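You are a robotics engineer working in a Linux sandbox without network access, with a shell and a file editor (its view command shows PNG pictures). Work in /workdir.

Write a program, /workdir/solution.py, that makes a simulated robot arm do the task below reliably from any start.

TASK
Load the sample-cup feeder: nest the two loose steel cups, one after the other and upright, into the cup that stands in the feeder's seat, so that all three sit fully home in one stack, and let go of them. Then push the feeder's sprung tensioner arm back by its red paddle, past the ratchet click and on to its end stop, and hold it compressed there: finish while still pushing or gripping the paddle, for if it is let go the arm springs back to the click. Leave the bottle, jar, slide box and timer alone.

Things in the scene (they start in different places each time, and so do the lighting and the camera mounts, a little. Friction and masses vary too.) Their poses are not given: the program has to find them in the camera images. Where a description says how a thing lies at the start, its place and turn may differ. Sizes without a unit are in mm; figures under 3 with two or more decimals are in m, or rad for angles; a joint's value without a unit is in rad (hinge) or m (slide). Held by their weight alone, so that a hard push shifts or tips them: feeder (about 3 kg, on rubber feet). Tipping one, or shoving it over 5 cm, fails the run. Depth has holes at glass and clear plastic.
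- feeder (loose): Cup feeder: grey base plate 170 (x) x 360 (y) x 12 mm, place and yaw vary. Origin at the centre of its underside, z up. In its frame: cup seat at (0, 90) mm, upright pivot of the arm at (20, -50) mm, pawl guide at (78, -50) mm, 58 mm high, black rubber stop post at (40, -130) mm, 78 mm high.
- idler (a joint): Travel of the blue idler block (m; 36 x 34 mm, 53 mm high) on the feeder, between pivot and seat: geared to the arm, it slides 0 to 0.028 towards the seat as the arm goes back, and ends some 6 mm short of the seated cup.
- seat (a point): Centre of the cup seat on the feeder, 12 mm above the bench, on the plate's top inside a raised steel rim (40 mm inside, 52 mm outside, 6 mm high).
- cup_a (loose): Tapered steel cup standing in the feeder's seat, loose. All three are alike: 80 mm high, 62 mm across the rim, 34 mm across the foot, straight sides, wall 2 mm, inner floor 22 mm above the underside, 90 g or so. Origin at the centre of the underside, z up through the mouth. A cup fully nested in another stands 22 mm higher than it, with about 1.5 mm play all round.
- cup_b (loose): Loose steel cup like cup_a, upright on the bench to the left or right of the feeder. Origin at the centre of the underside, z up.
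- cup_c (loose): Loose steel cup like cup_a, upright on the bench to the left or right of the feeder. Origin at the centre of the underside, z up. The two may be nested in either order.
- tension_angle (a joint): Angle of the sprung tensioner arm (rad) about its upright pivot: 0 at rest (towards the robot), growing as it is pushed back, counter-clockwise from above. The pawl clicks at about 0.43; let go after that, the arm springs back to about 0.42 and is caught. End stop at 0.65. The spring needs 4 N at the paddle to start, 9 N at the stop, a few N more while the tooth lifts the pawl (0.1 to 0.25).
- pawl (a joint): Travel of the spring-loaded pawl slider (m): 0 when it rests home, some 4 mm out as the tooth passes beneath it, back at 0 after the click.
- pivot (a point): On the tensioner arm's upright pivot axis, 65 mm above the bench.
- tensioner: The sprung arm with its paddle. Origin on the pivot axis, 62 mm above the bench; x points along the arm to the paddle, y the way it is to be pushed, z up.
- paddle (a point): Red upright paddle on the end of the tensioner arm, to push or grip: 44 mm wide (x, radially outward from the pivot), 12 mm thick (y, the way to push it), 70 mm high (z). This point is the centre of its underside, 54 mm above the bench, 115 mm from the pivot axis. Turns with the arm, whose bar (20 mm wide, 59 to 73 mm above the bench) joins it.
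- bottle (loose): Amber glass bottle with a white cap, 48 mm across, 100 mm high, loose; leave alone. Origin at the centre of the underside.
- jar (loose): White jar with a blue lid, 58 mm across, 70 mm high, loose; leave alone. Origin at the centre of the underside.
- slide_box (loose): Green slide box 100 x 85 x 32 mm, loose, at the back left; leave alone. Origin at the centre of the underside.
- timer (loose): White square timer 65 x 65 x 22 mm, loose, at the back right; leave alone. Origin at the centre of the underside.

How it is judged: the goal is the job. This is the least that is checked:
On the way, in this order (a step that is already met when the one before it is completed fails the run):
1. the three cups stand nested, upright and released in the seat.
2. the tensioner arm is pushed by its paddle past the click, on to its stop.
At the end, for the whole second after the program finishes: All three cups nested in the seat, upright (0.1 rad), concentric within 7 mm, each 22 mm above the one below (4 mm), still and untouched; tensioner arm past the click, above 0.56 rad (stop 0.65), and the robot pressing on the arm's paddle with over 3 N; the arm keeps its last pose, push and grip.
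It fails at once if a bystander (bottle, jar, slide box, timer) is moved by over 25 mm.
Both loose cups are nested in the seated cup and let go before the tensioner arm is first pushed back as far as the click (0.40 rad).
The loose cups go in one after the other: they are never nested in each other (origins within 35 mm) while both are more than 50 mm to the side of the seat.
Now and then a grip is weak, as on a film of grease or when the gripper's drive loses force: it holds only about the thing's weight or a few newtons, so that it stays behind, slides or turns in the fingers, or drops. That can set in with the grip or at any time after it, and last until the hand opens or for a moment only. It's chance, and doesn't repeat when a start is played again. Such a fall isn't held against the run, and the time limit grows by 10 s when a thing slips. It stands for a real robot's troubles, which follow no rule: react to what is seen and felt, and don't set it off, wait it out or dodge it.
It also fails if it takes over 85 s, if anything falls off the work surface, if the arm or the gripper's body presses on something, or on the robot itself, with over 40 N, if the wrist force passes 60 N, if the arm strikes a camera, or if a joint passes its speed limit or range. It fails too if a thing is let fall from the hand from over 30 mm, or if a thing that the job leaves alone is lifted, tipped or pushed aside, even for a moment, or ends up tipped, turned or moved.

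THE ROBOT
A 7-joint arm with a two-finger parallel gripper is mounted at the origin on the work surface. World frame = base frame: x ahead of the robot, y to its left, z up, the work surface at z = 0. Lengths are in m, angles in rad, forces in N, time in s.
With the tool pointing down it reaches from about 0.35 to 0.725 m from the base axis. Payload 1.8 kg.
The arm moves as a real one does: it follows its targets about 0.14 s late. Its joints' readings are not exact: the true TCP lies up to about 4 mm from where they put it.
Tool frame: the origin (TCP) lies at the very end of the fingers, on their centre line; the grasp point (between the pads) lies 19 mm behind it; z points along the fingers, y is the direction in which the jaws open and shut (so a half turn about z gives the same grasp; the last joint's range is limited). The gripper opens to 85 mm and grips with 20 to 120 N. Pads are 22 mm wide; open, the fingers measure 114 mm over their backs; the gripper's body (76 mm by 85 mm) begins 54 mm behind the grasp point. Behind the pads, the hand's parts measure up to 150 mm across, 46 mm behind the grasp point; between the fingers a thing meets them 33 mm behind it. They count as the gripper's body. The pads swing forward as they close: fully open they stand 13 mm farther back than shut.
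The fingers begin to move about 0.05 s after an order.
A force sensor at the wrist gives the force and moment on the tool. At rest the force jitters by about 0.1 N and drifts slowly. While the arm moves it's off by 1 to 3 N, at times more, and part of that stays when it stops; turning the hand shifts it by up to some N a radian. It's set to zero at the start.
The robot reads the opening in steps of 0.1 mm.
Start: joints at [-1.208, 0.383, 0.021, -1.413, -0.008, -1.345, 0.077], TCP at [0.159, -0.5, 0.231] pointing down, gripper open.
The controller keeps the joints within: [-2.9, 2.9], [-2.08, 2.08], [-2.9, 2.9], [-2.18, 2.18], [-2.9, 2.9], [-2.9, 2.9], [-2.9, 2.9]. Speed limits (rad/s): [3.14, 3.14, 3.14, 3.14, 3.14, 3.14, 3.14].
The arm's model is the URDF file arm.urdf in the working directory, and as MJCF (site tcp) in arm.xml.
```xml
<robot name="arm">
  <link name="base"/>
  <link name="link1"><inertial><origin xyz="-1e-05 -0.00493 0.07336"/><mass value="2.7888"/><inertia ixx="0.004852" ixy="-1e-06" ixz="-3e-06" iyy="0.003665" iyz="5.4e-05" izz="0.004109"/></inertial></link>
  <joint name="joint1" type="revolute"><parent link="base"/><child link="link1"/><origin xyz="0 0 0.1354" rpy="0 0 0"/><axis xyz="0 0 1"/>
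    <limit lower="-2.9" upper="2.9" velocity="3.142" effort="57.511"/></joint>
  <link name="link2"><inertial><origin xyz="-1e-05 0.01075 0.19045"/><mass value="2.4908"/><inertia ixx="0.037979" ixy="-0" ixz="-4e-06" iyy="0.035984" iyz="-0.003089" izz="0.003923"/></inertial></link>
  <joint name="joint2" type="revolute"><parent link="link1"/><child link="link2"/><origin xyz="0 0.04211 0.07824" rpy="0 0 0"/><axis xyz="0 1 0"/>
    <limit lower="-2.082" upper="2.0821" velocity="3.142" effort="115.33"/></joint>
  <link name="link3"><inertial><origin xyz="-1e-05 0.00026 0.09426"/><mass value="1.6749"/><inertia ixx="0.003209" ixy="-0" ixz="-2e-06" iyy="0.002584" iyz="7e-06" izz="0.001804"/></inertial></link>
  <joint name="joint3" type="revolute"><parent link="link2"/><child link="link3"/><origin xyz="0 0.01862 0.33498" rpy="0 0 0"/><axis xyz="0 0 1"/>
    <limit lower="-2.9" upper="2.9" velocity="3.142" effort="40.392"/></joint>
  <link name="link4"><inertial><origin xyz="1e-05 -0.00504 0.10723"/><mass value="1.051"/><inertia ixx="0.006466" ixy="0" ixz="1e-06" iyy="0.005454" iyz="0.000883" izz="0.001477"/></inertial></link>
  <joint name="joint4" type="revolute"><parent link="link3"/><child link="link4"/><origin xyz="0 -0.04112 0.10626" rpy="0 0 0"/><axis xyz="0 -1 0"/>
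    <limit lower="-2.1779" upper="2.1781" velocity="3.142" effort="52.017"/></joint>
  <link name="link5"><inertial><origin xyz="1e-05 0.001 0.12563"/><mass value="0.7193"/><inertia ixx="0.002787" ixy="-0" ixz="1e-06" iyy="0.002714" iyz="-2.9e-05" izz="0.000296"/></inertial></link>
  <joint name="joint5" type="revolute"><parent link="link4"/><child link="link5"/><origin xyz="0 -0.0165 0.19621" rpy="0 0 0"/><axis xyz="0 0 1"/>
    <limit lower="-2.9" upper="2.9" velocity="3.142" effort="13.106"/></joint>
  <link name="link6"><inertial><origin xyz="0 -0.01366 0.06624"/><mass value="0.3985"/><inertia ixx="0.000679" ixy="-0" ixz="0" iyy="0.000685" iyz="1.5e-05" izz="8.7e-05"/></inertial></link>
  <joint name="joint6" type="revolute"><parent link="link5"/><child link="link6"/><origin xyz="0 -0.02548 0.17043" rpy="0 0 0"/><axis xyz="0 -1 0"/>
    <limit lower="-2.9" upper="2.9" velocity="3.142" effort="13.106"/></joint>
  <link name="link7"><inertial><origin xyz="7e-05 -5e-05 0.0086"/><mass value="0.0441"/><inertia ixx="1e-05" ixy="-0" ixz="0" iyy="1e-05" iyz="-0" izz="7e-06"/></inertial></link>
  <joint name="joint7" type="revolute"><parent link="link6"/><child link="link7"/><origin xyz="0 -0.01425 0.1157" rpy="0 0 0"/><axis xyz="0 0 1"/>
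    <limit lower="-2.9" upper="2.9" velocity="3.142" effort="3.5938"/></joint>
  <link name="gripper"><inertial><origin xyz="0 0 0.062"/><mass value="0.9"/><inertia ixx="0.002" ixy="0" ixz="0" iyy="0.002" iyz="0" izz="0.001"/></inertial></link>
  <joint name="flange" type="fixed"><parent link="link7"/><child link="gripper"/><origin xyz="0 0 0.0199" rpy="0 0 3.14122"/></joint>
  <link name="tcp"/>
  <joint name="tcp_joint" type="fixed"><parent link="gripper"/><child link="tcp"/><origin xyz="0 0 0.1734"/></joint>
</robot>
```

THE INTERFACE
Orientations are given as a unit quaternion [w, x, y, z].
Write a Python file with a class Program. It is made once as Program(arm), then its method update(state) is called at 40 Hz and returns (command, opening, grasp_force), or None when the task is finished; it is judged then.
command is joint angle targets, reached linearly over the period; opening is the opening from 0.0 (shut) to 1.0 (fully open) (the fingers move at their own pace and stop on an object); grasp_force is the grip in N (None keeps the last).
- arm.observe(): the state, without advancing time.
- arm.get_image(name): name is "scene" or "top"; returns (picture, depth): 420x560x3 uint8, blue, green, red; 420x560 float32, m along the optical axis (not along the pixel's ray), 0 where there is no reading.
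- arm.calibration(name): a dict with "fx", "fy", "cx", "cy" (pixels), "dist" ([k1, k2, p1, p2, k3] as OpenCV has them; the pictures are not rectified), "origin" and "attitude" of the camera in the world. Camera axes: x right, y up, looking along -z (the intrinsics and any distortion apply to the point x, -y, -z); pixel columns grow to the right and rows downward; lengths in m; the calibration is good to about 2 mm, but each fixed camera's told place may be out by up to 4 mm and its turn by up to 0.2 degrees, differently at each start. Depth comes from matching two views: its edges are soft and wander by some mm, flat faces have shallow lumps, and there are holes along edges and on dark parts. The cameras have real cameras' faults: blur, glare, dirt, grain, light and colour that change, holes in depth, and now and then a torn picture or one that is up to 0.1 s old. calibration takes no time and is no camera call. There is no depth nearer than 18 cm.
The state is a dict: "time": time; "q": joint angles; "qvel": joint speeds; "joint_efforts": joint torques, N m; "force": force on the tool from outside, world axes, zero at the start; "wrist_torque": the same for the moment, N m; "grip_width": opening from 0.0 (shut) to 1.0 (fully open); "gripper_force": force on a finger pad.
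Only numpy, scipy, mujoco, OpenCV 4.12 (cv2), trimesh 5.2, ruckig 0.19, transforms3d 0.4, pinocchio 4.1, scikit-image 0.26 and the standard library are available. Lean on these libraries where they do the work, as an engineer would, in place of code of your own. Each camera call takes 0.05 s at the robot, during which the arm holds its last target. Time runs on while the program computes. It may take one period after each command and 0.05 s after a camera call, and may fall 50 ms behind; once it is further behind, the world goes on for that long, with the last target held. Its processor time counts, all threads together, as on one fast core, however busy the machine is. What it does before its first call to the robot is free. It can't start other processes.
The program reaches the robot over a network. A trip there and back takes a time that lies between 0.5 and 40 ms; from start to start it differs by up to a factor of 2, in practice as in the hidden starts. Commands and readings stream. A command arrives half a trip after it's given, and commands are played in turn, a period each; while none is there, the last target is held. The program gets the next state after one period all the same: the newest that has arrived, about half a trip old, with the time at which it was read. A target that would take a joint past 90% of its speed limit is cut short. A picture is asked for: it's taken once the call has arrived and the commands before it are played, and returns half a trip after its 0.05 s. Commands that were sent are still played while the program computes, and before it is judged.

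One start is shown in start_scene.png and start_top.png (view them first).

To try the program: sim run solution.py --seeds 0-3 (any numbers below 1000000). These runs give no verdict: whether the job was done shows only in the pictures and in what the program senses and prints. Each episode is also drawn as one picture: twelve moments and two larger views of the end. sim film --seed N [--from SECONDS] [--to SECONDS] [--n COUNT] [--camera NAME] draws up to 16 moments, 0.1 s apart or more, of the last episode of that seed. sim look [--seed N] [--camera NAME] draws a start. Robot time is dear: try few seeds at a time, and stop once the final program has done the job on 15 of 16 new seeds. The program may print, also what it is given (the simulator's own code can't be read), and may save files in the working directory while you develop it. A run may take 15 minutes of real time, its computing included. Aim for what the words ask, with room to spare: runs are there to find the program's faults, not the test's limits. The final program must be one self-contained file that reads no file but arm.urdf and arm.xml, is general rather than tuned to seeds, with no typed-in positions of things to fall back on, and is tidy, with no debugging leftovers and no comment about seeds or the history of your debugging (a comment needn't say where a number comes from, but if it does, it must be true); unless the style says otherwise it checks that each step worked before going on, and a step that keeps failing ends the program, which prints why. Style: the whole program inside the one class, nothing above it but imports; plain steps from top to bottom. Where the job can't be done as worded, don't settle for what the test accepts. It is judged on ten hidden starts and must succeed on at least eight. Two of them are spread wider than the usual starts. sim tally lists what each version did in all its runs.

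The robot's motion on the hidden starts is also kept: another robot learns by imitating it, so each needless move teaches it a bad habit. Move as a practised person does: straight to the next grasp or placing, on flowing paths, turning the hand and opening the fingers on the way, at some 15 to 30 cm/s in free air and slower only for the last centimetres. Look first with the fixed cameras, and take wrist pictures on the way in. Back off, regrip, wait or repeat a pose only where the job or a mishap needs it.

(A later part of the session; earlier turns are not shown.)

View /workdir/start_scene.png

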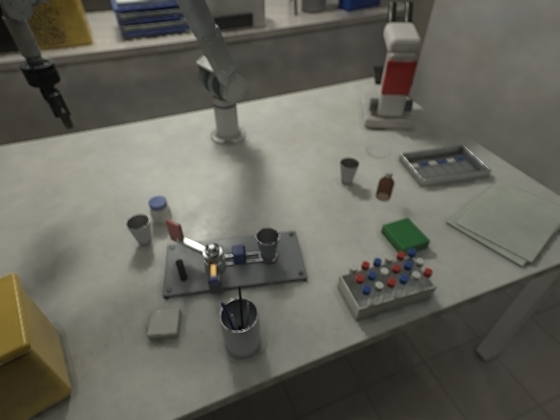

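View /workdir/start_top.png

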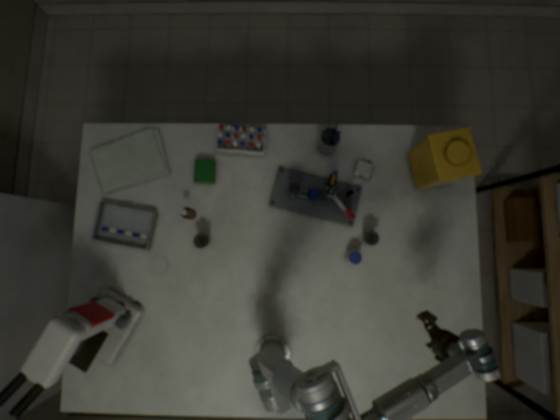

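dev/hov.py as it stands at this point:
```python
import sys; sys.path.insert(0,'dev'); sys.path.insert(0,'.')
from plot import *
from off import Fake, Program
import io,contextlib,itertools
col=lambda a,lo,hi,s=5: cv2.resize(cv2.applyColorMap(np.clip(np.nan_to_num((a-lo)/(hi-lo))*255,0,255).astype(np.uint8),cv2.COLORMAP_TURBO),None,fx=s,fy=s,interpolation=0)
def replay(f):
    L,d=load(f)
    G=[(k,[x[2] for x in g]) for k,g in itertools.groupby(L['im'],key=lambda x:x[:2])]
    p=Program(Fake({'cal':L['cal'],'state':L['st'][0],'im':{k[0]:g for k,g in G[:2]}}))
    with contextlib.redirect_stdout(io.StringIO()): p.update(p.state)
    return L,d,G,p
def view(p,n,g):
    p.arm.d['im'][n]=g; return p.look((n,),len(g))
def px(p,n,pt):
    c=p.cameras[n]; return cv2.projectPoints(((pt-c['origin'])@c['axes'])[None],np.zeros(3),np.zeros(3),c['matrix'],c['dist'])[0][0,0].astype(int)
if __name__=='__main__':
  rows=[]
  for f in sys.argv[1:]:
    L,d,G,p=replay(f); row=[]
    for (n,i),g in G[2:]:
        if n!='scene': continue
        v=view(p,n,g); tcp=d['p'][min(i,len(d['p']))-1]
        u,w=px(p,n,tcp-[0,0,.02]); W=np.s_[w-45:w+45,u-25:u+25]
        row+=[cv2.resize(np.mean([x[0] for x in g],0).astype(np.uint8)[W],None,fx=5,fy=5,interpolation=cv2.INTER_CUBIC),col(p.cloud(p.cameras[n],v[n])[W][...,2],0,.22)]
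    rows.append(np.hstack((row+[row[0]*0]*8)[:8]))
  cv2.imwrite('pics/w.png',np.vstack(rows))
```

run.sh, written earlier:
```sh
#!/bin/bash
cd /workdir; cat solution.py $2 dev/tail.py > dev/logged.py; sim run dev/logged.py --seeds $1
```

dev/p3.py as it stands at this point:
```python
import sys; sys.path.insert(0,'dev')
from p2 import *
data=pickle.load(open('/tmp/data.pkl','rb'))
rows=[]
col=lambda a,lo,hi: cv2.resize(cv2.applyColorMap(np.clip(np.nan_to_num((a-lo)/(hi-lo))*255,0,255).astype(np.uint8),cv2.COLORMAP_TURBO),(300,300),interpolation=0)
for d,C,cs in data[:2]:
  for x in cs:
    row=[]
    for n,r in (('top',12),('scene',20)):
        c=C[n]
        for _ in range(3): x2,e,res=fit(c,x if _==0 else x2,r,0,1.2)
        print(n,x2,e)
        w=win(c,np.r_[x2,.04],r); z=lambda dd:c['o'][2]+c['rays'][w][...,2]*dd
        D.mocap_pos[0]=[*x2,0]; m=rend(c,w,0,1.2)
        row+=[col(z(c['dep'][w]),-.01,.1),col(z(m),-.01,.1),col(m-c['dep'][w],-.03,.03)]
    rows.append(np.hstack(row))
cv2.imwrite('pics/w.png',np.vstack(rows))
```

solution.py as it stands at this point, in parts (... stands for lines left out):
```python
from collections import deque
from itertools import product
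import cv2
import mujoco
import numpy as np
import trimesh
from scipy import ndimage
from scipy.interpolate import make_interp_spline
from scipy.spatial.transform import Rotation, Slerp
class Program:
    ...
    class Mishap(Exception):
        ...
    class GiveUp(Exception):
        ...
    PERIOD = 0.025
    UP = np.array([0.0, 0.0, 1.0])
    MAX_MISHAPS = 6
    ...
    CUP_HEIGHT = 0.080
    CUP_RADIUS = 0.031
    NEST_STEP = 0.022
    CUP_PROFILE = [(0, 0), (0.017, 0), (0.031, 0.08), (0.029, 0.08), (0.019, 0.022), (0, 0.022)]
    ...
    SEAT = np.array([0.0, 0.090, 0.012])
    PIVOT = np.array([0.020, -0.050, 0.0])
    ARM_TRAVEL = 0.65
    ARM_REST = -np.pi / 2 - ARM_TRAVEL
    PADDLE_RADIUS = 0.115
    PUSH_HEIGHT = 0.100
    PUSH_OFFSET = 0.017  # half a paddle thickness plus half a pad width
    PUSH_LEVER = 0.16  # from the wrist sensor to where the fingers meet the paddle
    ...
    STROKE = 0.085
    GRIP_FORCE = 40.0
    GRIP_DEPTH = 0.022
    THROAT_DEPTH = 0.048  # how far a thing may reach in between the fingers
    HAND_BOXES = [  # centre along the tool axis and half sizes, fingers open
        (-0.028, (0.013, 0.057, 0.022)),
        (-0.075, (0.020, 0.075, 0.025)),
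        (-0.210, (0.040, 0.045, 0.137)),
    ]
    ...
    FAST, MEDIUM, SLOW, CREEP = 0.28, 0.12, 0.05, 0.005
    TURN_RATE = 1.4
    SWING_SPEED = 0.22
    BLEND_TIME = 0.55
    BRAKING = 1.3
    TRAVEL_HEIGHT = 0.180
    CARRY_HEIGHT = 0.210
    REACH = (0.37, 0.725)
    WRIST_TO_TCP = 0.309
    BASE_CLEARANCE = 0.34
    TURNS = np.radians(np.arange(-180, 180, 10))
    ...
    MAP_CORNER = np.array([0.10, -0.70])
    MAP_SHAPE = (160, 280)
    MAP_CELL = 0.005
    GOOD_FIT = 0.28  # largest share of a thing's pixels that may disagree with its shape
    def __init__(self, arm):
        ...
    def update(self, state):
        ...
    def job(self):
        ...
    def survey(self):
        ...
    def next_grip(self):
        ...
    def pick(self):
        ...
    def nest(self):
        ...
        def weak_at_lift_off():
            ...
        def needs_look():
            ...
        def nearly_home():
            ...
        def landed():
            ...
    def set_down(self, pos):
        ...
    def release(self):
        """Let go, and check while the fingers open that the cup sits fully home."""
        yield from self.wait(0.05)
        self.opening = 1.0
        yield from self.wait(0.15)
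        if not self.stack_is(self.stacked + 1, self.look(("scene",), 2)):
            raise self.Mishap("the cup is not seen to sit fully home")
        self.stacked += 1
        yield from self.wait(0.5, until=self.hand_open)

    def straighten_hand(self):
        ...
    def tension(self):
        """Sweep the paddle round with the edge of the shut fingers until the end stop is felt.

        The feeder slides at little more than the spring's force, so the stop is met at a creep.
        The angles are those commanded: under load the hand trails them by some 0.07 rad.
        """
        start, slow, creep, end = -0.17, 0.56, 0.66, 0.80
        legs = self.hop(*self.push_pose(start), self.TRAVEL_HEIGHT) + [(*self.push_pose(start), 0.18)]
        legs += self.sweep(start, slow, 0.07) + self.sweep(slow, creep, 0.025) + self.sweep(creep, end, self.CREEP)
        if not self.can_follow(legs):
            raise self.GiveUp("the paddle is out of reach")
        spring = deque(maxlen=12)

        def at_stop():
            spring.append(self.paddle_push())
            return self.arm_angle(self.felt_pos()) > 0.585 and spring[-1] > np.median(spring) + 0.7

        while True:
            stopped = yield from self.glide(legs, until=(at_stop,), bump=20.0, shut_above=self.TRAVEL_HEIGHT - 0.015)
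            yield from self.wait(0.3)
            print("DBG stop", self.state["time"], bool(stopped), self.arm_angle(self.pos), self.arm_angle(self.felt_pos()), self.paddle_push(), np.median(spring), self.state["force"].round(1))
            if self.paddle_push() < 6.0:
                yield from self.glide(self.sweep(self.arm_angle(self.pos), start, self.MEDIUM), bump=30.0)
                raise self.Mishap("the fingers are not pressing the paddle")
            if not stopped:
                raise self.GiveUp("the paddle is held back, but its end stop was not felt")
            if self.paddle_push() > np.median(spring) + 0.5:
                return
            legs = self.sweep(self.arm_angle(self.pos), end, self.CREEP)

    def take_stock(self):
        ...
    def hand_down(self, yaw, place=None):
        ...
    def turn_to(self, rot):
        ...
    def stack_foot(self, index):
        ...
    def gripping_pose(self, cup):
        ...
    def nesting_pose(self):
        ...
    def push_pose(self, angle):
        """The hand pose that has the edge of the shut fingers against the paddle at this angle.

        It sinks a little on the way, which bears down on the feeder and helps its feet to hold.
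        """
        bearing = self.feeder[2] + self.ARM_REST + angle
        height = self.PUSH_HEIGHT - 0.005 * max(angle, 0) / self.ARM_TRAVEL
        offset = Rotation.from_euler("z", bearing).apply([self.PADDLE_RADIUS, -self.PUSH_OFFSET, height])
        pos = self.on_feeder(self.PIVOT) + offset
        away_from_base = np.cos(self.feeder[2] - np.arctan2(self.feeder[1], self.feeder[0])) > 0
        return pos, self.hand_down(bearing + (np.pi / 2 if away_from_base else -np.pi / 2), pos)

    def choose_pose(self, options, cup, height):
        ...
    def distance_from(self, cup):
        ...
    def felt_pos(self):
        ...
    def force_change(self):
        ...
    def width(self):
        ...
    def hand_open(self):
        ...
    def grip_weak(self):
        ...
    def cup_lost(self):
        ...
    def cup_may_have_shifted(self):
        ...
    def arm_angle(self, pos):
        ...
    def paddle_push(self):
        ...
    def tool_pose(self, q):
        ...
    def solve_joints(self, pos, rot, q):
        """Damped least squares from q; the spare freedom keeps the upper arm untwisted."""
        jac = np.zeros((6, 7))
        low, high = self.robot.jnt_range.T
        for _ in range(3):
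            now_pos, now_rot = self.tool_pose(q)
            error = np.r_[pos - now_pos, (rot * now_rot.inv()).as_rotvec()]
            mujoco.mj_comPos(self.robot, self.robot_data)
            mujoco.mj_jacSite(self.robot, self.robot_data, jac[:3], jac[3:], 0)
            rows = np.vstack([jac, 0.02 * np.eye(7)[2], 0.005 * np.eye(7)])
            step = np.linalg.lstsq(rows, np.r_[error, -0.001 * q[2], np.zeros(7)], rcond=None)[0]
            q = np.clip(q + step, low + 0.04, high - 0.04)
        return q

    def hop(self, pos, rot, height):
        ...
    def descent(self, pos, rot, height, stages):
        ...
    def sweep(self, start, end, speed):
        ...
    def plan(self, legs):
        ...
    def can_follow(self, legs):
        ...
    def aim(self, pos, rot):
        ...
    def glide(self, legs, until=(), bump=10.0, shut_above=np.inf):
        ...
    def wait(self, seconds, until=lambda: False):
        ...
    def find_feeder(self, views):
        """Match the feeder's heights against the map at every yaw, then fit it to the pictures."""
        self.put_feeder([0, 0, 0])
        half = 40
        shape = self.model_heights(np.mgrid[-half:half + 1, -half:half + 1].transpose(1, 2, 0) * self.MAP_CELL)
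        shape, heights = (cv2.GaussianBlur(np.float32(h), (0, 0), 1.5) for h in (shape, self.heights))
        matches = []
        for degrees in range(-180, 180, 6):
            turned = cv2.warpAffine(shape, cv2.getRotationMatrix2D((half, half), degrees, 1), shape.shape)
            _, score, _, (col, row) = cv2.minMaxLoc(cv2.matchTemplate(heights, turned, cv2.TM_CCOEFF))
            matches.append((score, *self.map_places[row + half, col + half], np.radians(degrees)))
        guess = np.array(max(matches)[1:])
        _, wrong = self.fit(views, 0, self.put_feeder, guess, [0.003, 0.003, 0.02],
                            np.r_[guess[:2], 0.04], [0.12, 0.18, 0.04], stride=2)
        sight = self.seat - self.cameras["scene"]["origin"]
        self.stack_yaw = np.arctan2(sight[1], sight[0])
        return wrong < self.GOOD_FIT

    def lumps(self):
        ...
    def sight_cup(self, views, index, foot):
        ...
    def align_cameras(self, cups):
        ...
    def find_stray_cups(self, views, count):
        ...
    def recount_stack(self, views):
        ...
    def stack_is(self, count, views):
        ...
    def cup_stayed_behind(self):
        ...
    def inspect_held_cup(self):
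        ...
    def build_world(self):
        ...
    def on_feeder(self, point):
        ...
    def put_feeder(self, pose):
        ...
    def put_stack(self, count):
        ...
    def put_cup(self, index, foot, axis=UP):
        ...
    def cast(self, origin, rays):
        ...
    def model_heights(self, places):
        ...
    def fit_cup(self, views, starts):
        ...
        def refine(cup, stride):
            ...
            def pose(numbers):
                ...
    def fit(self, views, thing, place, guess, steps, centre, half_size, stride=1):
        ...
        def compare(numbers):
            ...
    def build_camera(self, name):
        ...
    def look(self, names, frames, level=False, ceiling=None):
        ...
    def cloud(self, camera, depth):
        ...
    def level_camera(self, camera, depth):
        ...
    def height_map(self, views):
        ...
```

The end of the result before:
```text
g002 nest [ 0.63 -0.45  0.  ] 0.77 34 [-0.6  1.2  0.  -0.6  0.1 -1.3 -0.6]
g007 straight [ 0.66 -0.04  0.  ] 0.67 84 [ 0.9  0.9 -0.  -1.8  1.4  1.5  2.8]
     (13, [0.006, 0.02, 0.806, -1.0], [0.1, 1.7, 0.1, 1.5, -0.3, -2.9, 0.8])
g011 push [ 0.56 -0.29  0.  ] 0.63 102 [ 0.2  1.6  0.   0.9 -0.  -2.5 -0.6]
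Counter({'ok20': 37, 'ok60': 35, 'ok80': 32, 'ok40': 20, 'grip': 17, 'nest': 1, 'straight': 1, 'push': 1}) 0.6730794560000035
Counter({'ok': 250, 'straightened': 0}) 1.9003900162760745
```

```bash
cd /workdir; export OMP_NUM_THREADS=1 OPENBLAS_NUM_THREADS=1; python - <<'E'
s=open('solution.py').read()
def rep(a,b):
    global s
    assert s.count(a)==1,(s.count(a),a); s=s.replace(a,b)
rep('''        away_from_base = np.cos(self.feeder[2] - np.arctan2(self.feeder[1], self.feeder[0])) > 0
        return pos, self.hand_down(bearing + (np.pi / 2 if away_from_base else -np.pi / 2), pos)''','''        return pos, self.hand_down(bearing + np.pi / 2, pos)''')
rep("range(-180, 180, 6)","range(-90, 91, 6)")
rep("against the map at every yaw, then","against the map over a range of yaws, then")
rep('''        low, high = self.robot.jnt_range.T
''','''        low, high = self.robot.jnt_range.T + [[0.04], [-0.04]]
        high[3] = -0.15  # the elbow never straightens
''')
rep("low + 0.04, high - 0.04","low, high")
open('solution.py','w').write(s)
E
cat > dev/offs.py <<'E'


_P0 = Program
class Program(_P0):
    # development only: aims the cups 6 mm off the stack, and measures the stack at the end
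    def nesting_pose(s):
        pos, rot = super().nesting_pose()
        a = s.feeder[0]*1e4 % 6.28
        print('OFFSET', np.round([np.cos(a), np.sin(a)], 2))
        return pos + 0.006*np.array([np.cos(a), np.sin(a), 0]), rot
E
cat > dev/endchk.py <<'E'


_P1 = Program
class Program(_P1):
    # development only: measures the stack and the feeder once the job is over
    def job(s):
        yield from super().job()
        v = s.look(('scene',), 6); s.stack_is(3, v)
        (foot, axis), w = s.fit_cup(v, [(s.stack_foot(2), s.UP)]); print('END axis', axis.round(3), round(w,3))
E
cat dev/offs.py dev/endchk.py > dev/offs2.py; dev/run.sh 15-16 dev/offs2.py | grep -v "DBG align"; dev/run.sh 17-18 dev/endchk.py | grep -v "DBG align"
```

```text
seed 15: ran (19.15 s, 0.34 s of it while the program computed)
  peaks (forces smoothed over 0.04 s; joint_speed as a share of its limit): {'wrist_N': 15.58, 'joint_speed': 0.27}
  printed:
    DBG [ 0.5367 -0.0762 -0.3683] [0.5691 0.0077 0.012 ] [array([ 0.3246, -0.29  ,  0.    ]), array([0.5006, 0.2869, 0.    ])]
    DBG grip 3.0917 0.05815234192037472 43.24136646464467 [-0. -0. -1.]
    OFFSET [-0.69 -0.73]
    DBG nest 6.4167 landed [1.  1.9 2.2] [0.9 1.4 3.5]
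    DBG stack 2 [-3.5 -1.7  1. ] 0.015
    DBG grip 9.5333 0.05893466042154567 43.517887741327286 [-0. -0. -1.]
    OFFSET [-0.69 -0.73]
    DBG nest 12.4333 landed [0.9 2.3 2.1] [1.1 1.4 3. ]
    DBG stack 3 [-2.2 -3.2  1.4] 0.033
    DBG stop 17.4 True 0.6996700965306083 0.6513809243693666 10.598264311070466 8.591817155664428 [-10.1   4.7  11.7]
    Done: three cups nested, tensioner held on its stop.
    DBG stack 3 [-1.2 -0.8  2.5] 0.056
    END axis [ 0.011 -0.086  0.996] 0.0
    LOG /workdir/logs/222751_13020.pkl
seed 16: ran (19.01 s, 0.4 s of it while the program computed)
  peaks (forces smoothed over 0.04 s; joint_speed as a share of its limit): {'wrist_N': 15.59, 'joint_speed': 0.35}
  printed:
    DBG [ 0.5679  0.056  -0.1122] [0.5779 0.1454 0.012 ] [array([0.4565, 0.2917, 0.    ]), array([ 0.5005, -0.4074,  0.    ])]
    DBG grip 3.475 0.05815234192037472 44.402698930352926 [-0. -0. -1.]
    OFFSET [0.04 1.  ]
    DBG nest 7.475 landed [ 0.6 -1.7  1.4] [-0.9  0.3  4.2]
    DBG stack 2 [ 1.  -0.4  5.1] 0.153
    DBG grip 10.2167 0.05854350117096019 43.31050034612417 [-0. -0. -1.]
    OFFSET [0.04 1.  ]
    DBG nest 12.7667 landed [ 1.3 -1.9  1.9] [ 0.7 -1.2  4.1]
    DBG stack 3 [-1.7  2.8  1.7] 0.037
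    DBG stop 17.2667 True 0.6775107013588363 0.6287699584652061 10.846721867541289 8.868448491989245 [-10.4   2.4  11.2]
    Done: three cups nested, tensioner held on its stop.
    DBG stack 3 [-0.9  1.4  1.1] 0.023
    END axis [ 0.    -0.017  1.   ] 0.027
    LOG /workdir/logs/222752_13019.pkl
seed 15 drawn, picture: /workdir/pics/film_32_15.png
seed 16 drawn, picture: /workdir/pics/film_32_16.png
2 run
seed 17: ran (21.47 s, 0.44 s of it while the program computed)
  peaks (forces smoothed over 0.04 s; joint_speed as a share of its limit): {'wrist_N': 15.79, 'joint_speed': 0.26}
  printed:
    DBG [ 0.5076 -0.0775 -0.1022] [0.5168 0.012  0.012 ] [array([0.4575, 0.3835, 0.    ]), array([0.5792, 0.2532, 0.    ])]
    DBG grip 5.45 0.05893466042154567 43.196664322167635 [-0. -0. -1.]
    DBG nest 8.775 landed [ 0.  -0.5  1.8] [-0.5  0.8  4.8]
    DBG stack 2 [ 1.6 -4.2  4.3] 0.124
    DBG grip 11.7417 0.059065046838407506 43.68732806760818 [-0. -0. -1.]
    DBG nest 14.4917 landed [-0.  -0.6  1.6] [0.3 1.  4. ]
    DBG stack 3 [-0.1 -6.1  1.6] 0.008
    DBG stop 19.6333 True 0.7062624917443487 0.6459621960965048 10.341858101982478 8.504887603576346 [-10.3   4.8  11.3]
    Done: three cups nested, tensioner held on its stop.
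    DBG stack 3 [-2.1 -4.8  0.2] 0.009
    END axis [0.089 0.027 0.996] 0.018
    LOG /workdir/logs/222811_16040.pkl
seed 18: ran (20.67 s, 0.42 s of it while the program computed)
  peaks (forces smoothed over 0.04 s; joint_speed as a share of its limit): {'wrist_N': 16.4, 'joint_speed': 0.45}
  printed:
    DBG [ 0.5969  0.0748 -0.3227] [0.6255 0.1602 0.012 ] [array([ 0.3299, -0.2913,  0.    ]), array([0.5538, 0.3309, 0.    ])]
    DBG grip 3.0833 0.058021955503512884 42.969817244738806 [-0. -0. -1.]
    DBG nest 3.3833 weak_at_lift_off [-297.2 -450.2  -32.6] [-0.2 -0.1 -0.6]
    Mishap at 4.1 s: the grip went weak at lift-off.
    DBG behind [ 0.33375917 -0.29572056  0.        ] [ 0.32987341 -0.29129054  0.        ]
    DBG grip 5.3083 0.05815234192037472 43.29118020599708 [-0. -0. -1.]
    DBG nest 9.2583 landed [0.1 0.1 1. ] [-0.2  0.5  3.7]
    DBG stack 2 [ 0.6 -1.8  2.4] 0.129
    DBG grip 12.0 0.059065046838407506 43.741284320130944 [-0. -0. -1.]
    DBG nest 14.55 landed [ 1.  -1.   1.9] [0.4 0.1 4. ]
    DBG stack 3 [ 0.1 -1.7  1.9] 0.07
    DBG stop 18.8917 True 0.6697284809721473 0.6129539823859489 12.08209363509322 9.108795091816745 [-11.5   3.2  11.6]
    Done: three cups nested, tensioner held on its stop.
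    DBG stack 3 [-1.  -1.   0.5] 0.0
    END axis [ 0.029 -0.031  0.999] 0.0
    LOG /workdir/logs/222816_16042.pkl
seed 17 drawn, picture: /workdir/pics/film_34_17.png
seed 18 drawn, picture: /workdir/pics/film_34_18.png
2 run
```

```bash
cd /workdir; export OMP_NUM_THREADS=1 OPENBLAS_NUM_THREADS=1; cat > dev/over.py <<'E'
import sys; sys.path.insert(0,'dev')
from hov import *
row=[];row0=[]
for f in sys.argv[1:]:
    L,d,G,p=replay(f); c=p.cameras['scene']
    pr=lambda P:cv2.projectPoints((P-c['origin'])@c['axes'],np.zeros(3),np.zeros(3),c['matrix'],c['dist'])[0][:,0]
    u,w=px(p,'scene',p.seat+[0,0,.06]); S=11
    for out,g,n in ((row,G[-1][1],3),(row0,G[1][1],1)):
        im=np.mean([x[0] for x in g],0)[w-32:w+28,u-22:u+22]; im=np.clip((im-im.min())/(np.percentile(im,97)-im.min()),0,1)**.6*255
        im=cv2.resize(im.astype(np.uint8),None,fx=S,fy=S,interpolation=cv2.INTER_CUBIC)
        a=np.linspace(0,2*np.pi,40)
        for z,r in [(0,.017)]+[(.08+.022*i,.031) for i in range(n)]:
            for q in (pr(p.seat+np.c_[r*np.cos(a),r*np.sin(a),z+0*a])-[u-22,w-32]+.5)*S: cv2.circle(im,tuple(q.astype(int)),2,(0,0,255),-1)
        out.append(im)
cv2.imwrite('pics/w.png',np.vstack([np.hstack(row0),np.hstack(row)]))
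E
python dev/over.py logs/222751_13020.pkl logs/222752_13019.pkl logs/222811_16040.pkl logs/222816_16042.pkl; python dev/plot.py logs/222816_16042.pkl
```

View /workdir/pics/w.png

View /workdir/pics/p.png

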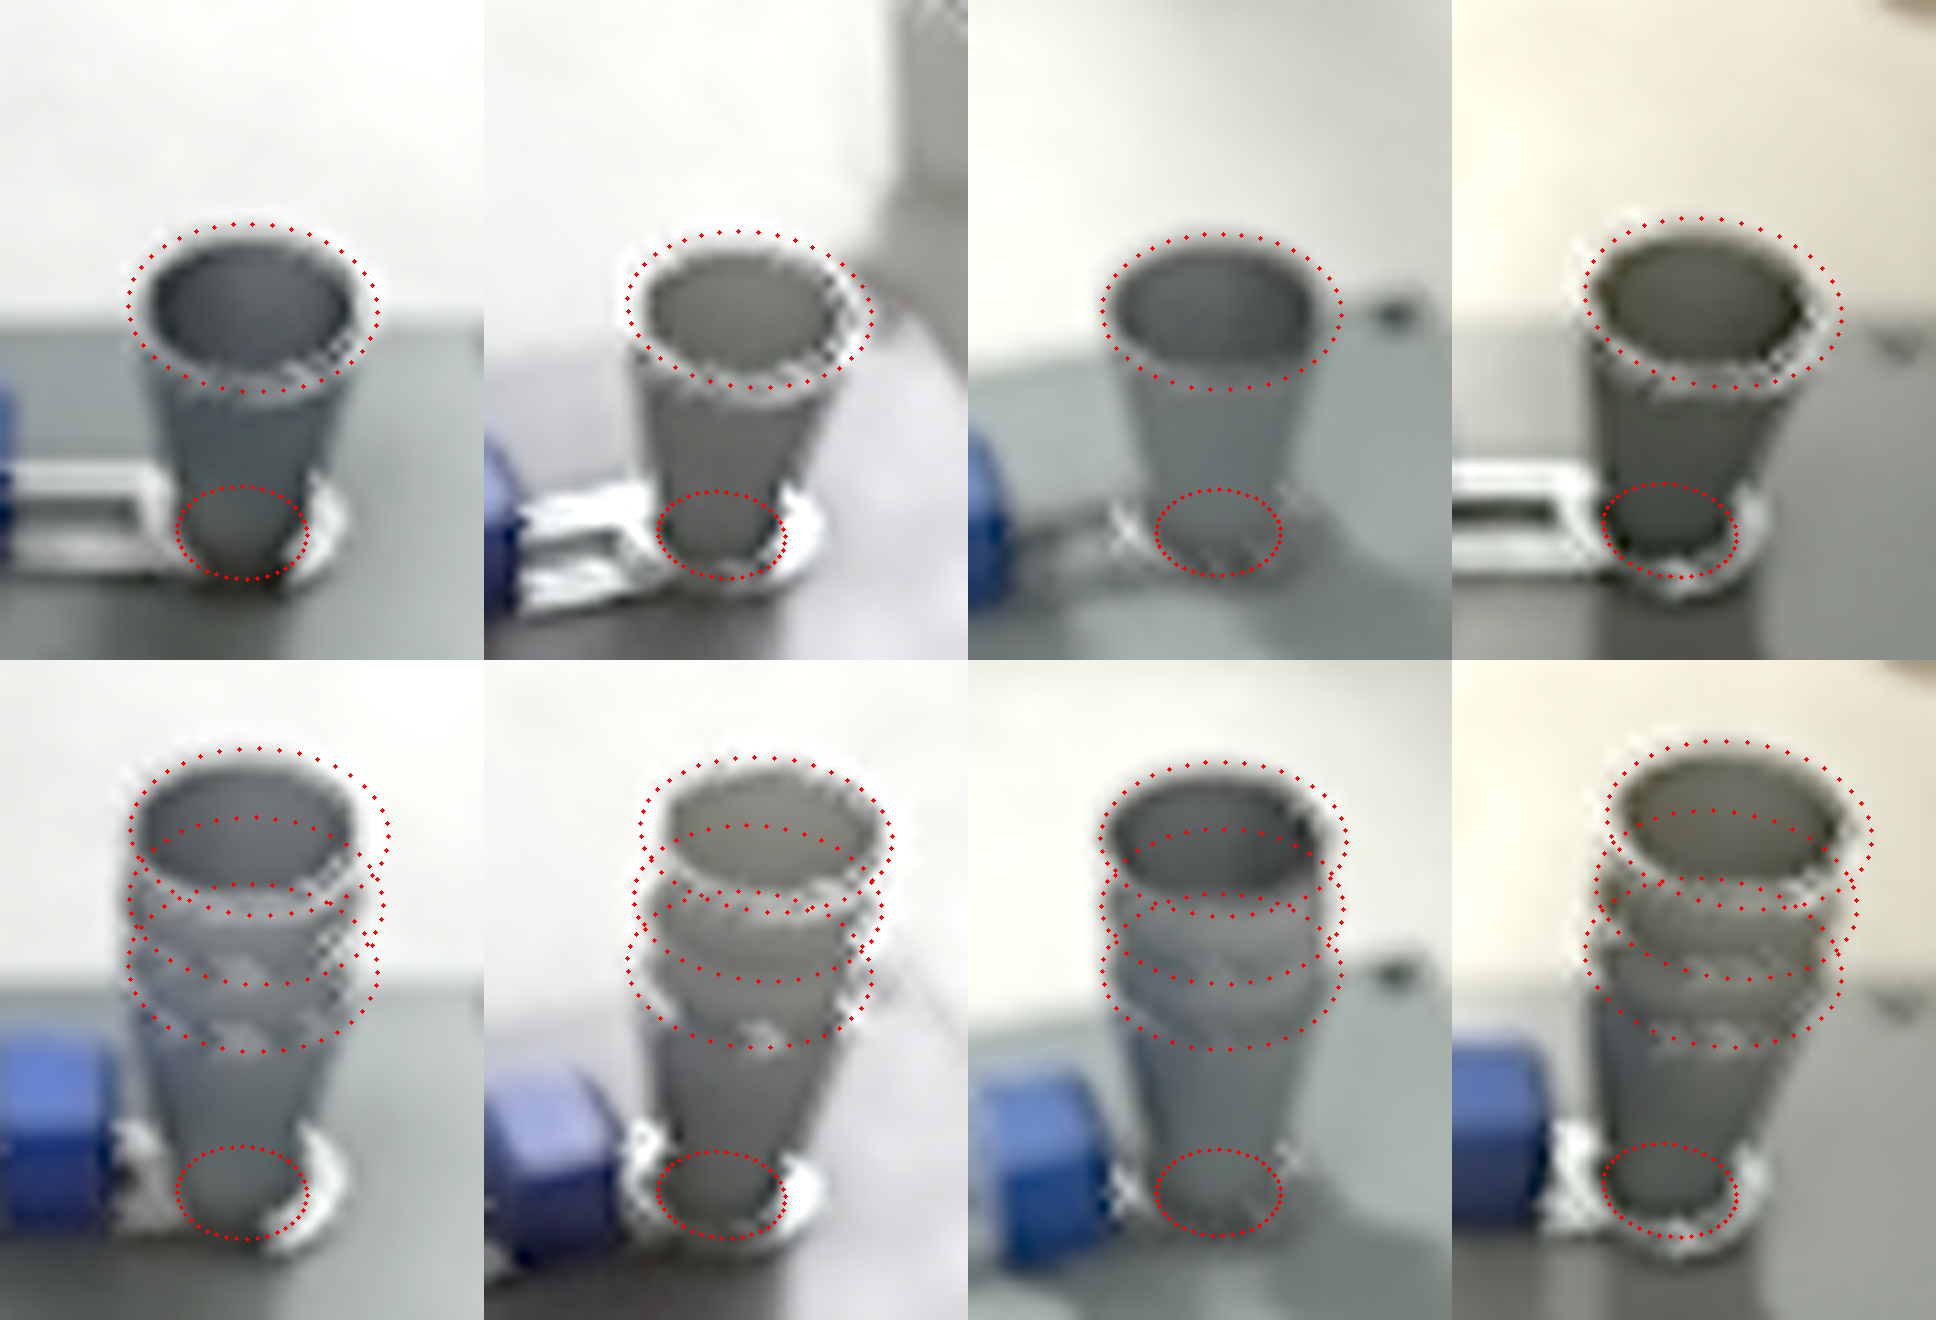

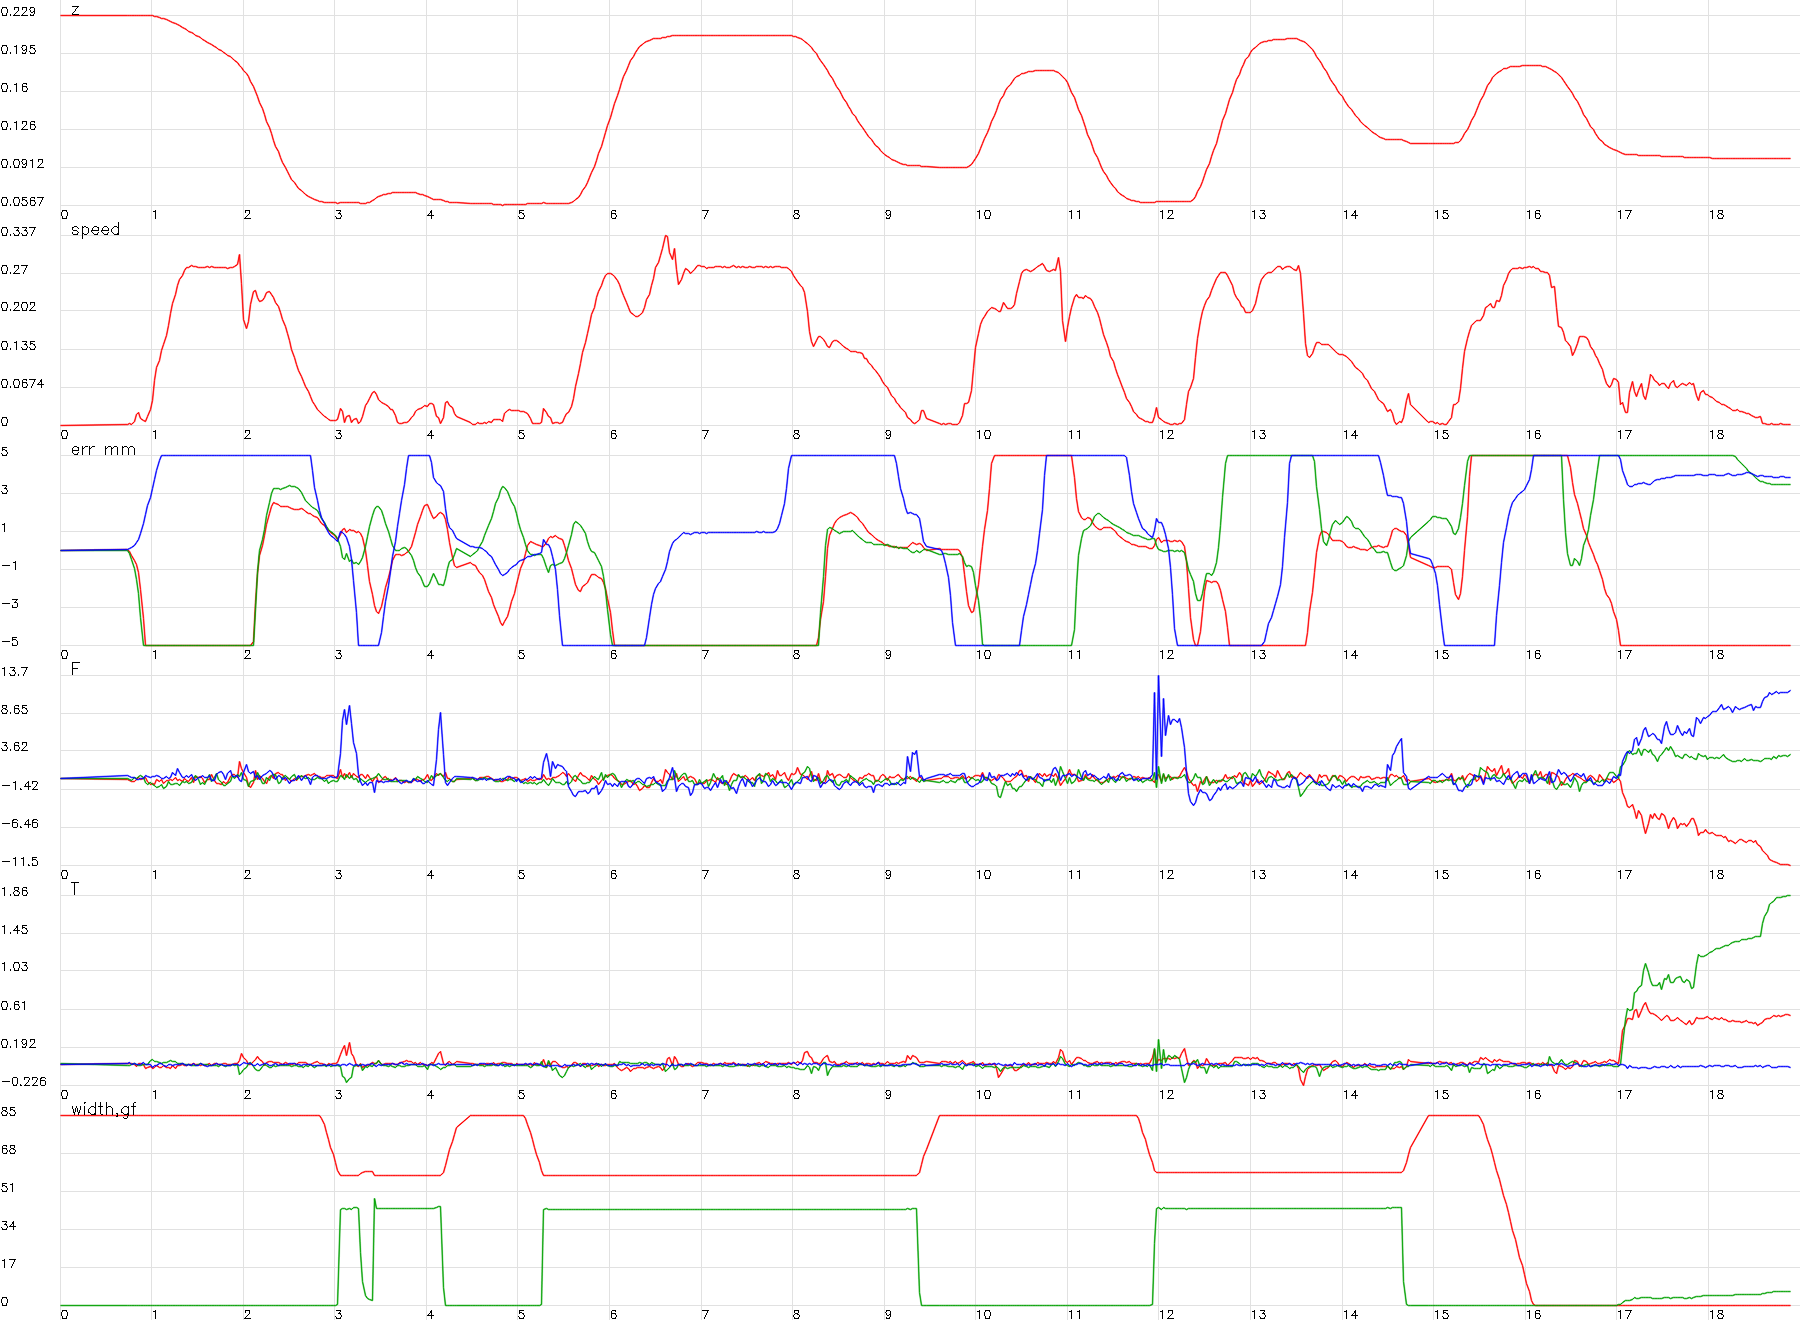

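```bash
cd /workdir; python - <<'E'
s=open('solution.py').read()
def rep(a,b):
    global s
    assert s.count(a)==1,(s.count(a),a); s=s.replace(a,b)
rep("-0.17, 0.56, 0.66, 0.80","-0.17, 0.54, 0.645, 0.78")
rep("trails them by some 0.07 rad","trails them by some 0.05 rad")
rep("> 0.585 and spring","> 0.565 and spring")
rep('''        """Let go, and check while the fingers open that the cup sits fully home."""
        yield from self.wait(0.05)
        self.opening = 1.0
        yield from self.wait(0.15)
''','''        """Stop pressing, let go, and check while the fingers open that the cup sits fully home."""
        yield self.aim(np.r_[self.pos[:2], max(self.pos[2], self.felt_pos()[2] - 0.003)], self.rot)
        self.opening = 1.0
        yield from self.wait(0.15)
''')
open('solution.py','w').write(s)
E
cat > dev/drop2.py <<'E'


_P0 = Program
class Program(_P0):
    # development only: lets go of the second cup, mid-carry or over the stack
    dropped = 0
    def update(s, st):
        r = super().update(st)
        if r is None: return r
        d = np.linalg.norm((s.pos-s.seat)[:2])
        if s.dropped == 0 and s.stacked == 2 and st['gripper_force'] > 20 and CONDITION:
            s.dropped = 1; print('INJECT', st['time'], s.pos.round(3))
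        if 0 < s.dropped < 5:
            s.dropped += 1
            return r[0], 0.85, r[2]
        return r
E
sed 's/CONDITION/d < .002 and .17 < s.pos[2] < .19/' dev/drop2.py > dev/d_a.py; sed 's/CONDITION/d < .2 and s.pos[2] > .2/' dev/drop2.py > dev/d_b.py
(dev/run.sh 19 dev/d_a.py; dev/run.sh 20-21 dev/d_b.py) | grep -v "DBG align"
```

```text
seed 19: ran (21.13 s, 0.44 s of it while the program computed)
  peaks (forces smoothed over 0.04 s; joint_speed as a share of its limit): {'wrist_N': 15.66, 'joint_speed': 0.27}
  printed:
    DBG [ 0.6009  0.0378 -0.3392] [0.6309 0.1226 0.012 ] [array([0.4267, 0.3064, 0.    ]), array([0.5663, 0.4037, 0.    ])]
    DBG grip 5.1667 0.05815234192037472 43.40106049345195 [-0. -0. -1.]
    DBG nest 8.1667 landed [0.6 0.1 1.7] [-0.   0.4  3.5]
    DBG stack 2 [1.3 0.4 2.2] 0.0
    DBG grip 11.2583 0.05893466042154567 43.60196728259325 [-0. -0. -1.]
    INJECT 13.2333 [0.631 0.124 0.184]
    DBG nest 13.6083 cup_lost [ 0.9 -0.6 45.6] [-0.8 -0.1  0.5]
    Mishap at 13.6 s: the cup slipped out of the fingers.
    DBG stack 2 [ 0.8 -1.  22.4] 0.0
    DBG stack 3 [-1.   1.2 -0.5] 0.0
    DBG stock 14.8083 3 [] []
    DBG stop 19.825 True 0.6890605674709374 0.6321378251996568 11.204820233096996 9.092830809505163 [-11.    3.   10.9]
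    Done: three cups nested, tensioner held on its stop.
    LOG /workdir/logs/222935_19222.pkl
seed 19 drawn, picture: /workdir/pics/film_35_19.png
1 run
seed 20: ran (30.87 s, 1.48 s of it while the program computed)
  peaks (forces smoothed over 0.04 s; joint_speed as a share of its limit): {'wrist_N': 15.49, 'joint_speed': 0.56}
  printed:
    DBG [ 0.6521 -0.0539  0.0179] [0.6504 0.0361 0.012 ] [array([0.3986, 0.2488, 0.    ]), array([ 0.5232, -0.3685,  0.    ])]
    DBG grip 3.5167 0.058282728337236536 44.48186371475458 [-0. -0. -1.]
    DBG nest 7.0167 landed [0.2 0.2 1.6] [-0.3  0.7  3.8]
    DBG stack 2 [1.6 0.8 2.6] 0.035
    DBG grip 10.2333 0.058282728337236536 43.58265398070216 [-0. -0. -1.]
    INJECT 11.5083 [0.502 0.162 0.21 ]
    DBG nest 12.0083 cup_lost [-81.7  67.6  95.2] [ 0.6 -1.1 -0.5]
    Mishap at 12.0 s: the cup slipped out of the fingers.
    DBG stack 2 [-1.2 -1.2 -1.2] 0.038
    DBG stray [ 0.486  0.13   0.016 -0.464 -0.855  0.231] 0.059
    DBG stock 12.5083 2 [] [array([ 0.486,  0.13 ,  0.016, -0.464, -0.855,  0.231])]
    DBG stack 2 [-0.6 -0.9 -0.4] 0.017
    DBG stray [ 0.466  0.138  0.013 -0.56  -0.801  0.211] 0.015
    DBG stock 13.2167 2 [] [array([ 0.466,  0.138,  0.013, -0.56 , -0.801,  0.211])]
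    DBG stack 2 [-1.6 -0.8 -0.3] 0.033
    DBG stray [ 0.465  0.14   0.014 -0.562 -0.804  0.196] 0.0
    DBG stock 13.9 2 [] [array([ 0.465,  0.14 ,  0.014, -0.562, -0.804,  0.196])]
    DBG grip 17.4083 0.059065046838407506 42.49171662144363 [ 0.15  0.22 -0.96]
    DBG nest 19.9833 needs_look [-42.1  15.2  75.5] [ 0.7 -0.2 -0.1]
    DBG held [[0.071, -0.0, 0.016], [-0.891, 0.0, -0.454]] [[0.062, 0.009, 0.016], [-0.916, -0.079, -0.394]] 0.10144927536231885
    DBG nest 21.9417 landed [ 2.2 -3.7 10.5] [-0.6 -0.9  3.9]
    DBG stack 3 [-1.1 -1.4  3.1] 0.006
    DBG stop 29.5583 True 0.7085725714332529 0.6511149969317883 11.005173846791854 8.70737189173248 [-11.7   3.2  10.6]
    Done: three cups nested, tensioner held on its stop.
    LOG /workdir/logs/223026_20609.pkl
seed 21: ran (27.81 s, 1.73 s of it while the program computed)
  peaks (forces smoothed over 0.04 s; joint_speed as a share of its limit): {'wrist_N': 12.54, 'joint_speed': 0.69}
  printed:
    DBG [ 0.6292 -0.0872 -0.331 ] [ 0.6584 -0.0021  0.012 ] [array([ 0.3844, -0.2507,  0.    ]), array([0.4444, 0.2452, 0.    ])]
    DBG grip 3.35 0.059065046838407506 41.80876202881336 [-0. -0. -1.]
    DBG nest 5.525 needs_look [-27.3 -26.9 114.5] [0.5 0.5 0.4]
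    DBG held [[0.0, -0.0, 0.058], [0.0, 0.0, -1.0]] [[0.002, 0.004, 0.057], [0.01, -0.03, -0.999]] 0.07344632768361582
    DBG nest 7.3833 landed [ 0.3 -1.9  2.8] [-0.2 -0.3  4.5]
    DBG stack 2 [-1.5  0.6  2. ] 0.025
    DBG grip 10.6 0.05841311475409837 42.92377922683954 [-0. -0. -1.]
    INJECT 11.85 [0.528 0.148 0.21 ]
    DBG nest 12.35 cup_lost [-72.4  80.4  95.5] [ 0.7 -0.9  0.1]
    Mishap at 12.3 s: the cup slipped out of the fingers.
    DBG stack 2 [0.  1.  2.8] 0.054
    DBG stray [ 0.556  0.034 -0.004 -0.449  0.746  0.492] 0.037
    DBG stock 12.85 2 [] [array([ 0.556,  0.034, -0.004, -0.449,  0.746,  0.492])]
    DBG stack 2 [-0.4  0.2  1. ] 0.007
    DBG stray [ 0.549  0.125  0.017 -0.757 -0.636  0.15 ] 0.015
    DBG stock 13.7417 2 [] [array([ 0.549,  0.125,  0.017, -0.757, -0.636,  0.15 ])]
    DBG stack 2 [0.4 0.7 2.2] 0.023
    DBG stray [ 0.55   0.121  0.019 -0.803 -0.587  0.102] 0.0
    DBG stock 14.4417 2 [] [array([ 0.55 ,  0.121,  0.019, -0.803, -0.587,  0.102])]
    DBG grip 17.7833 0.059065046838407506 42.64301415765658 [ 0.4   0.29 -0.87]
    DBG nest 20.3333 needs_look [-35.2  23.3  76.9] [ 0.2  0.2 -0. ]
    DBG held [[0.065, 0.0, 0.025], [-0.813, 0.0, -0.582]] [[0.045, 0.009, 0.025], [-0.735, -0.099, -0.671]] 0.24339622641509434
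    DBG nest 22.275 None [ 7.6 -6.  18.4] [ 1.7  0.2 11.5]
    DBG nest 23.7 None [ 7.7 -5.4 18.3] [ 1.2  0.3 11.4]
    DBG nest 25.1 None [ 7.5 -5.9 18.4] [ 2.7  0.3 10.5]
    DBG nest 26.5 None [ 7.5 -6.4 18.4] [ 1.7  0.5 10.5]
    Stopped at 26.5 s: the cup will not go into the stack.
    LOG /workdir/logs/223031_20610.pkl
seed 20 drawn, picture: /workdir/pics/film_37_20.png
seed 21 drawn, picture: /workdir/pics/film_37_21.png
2 run
```

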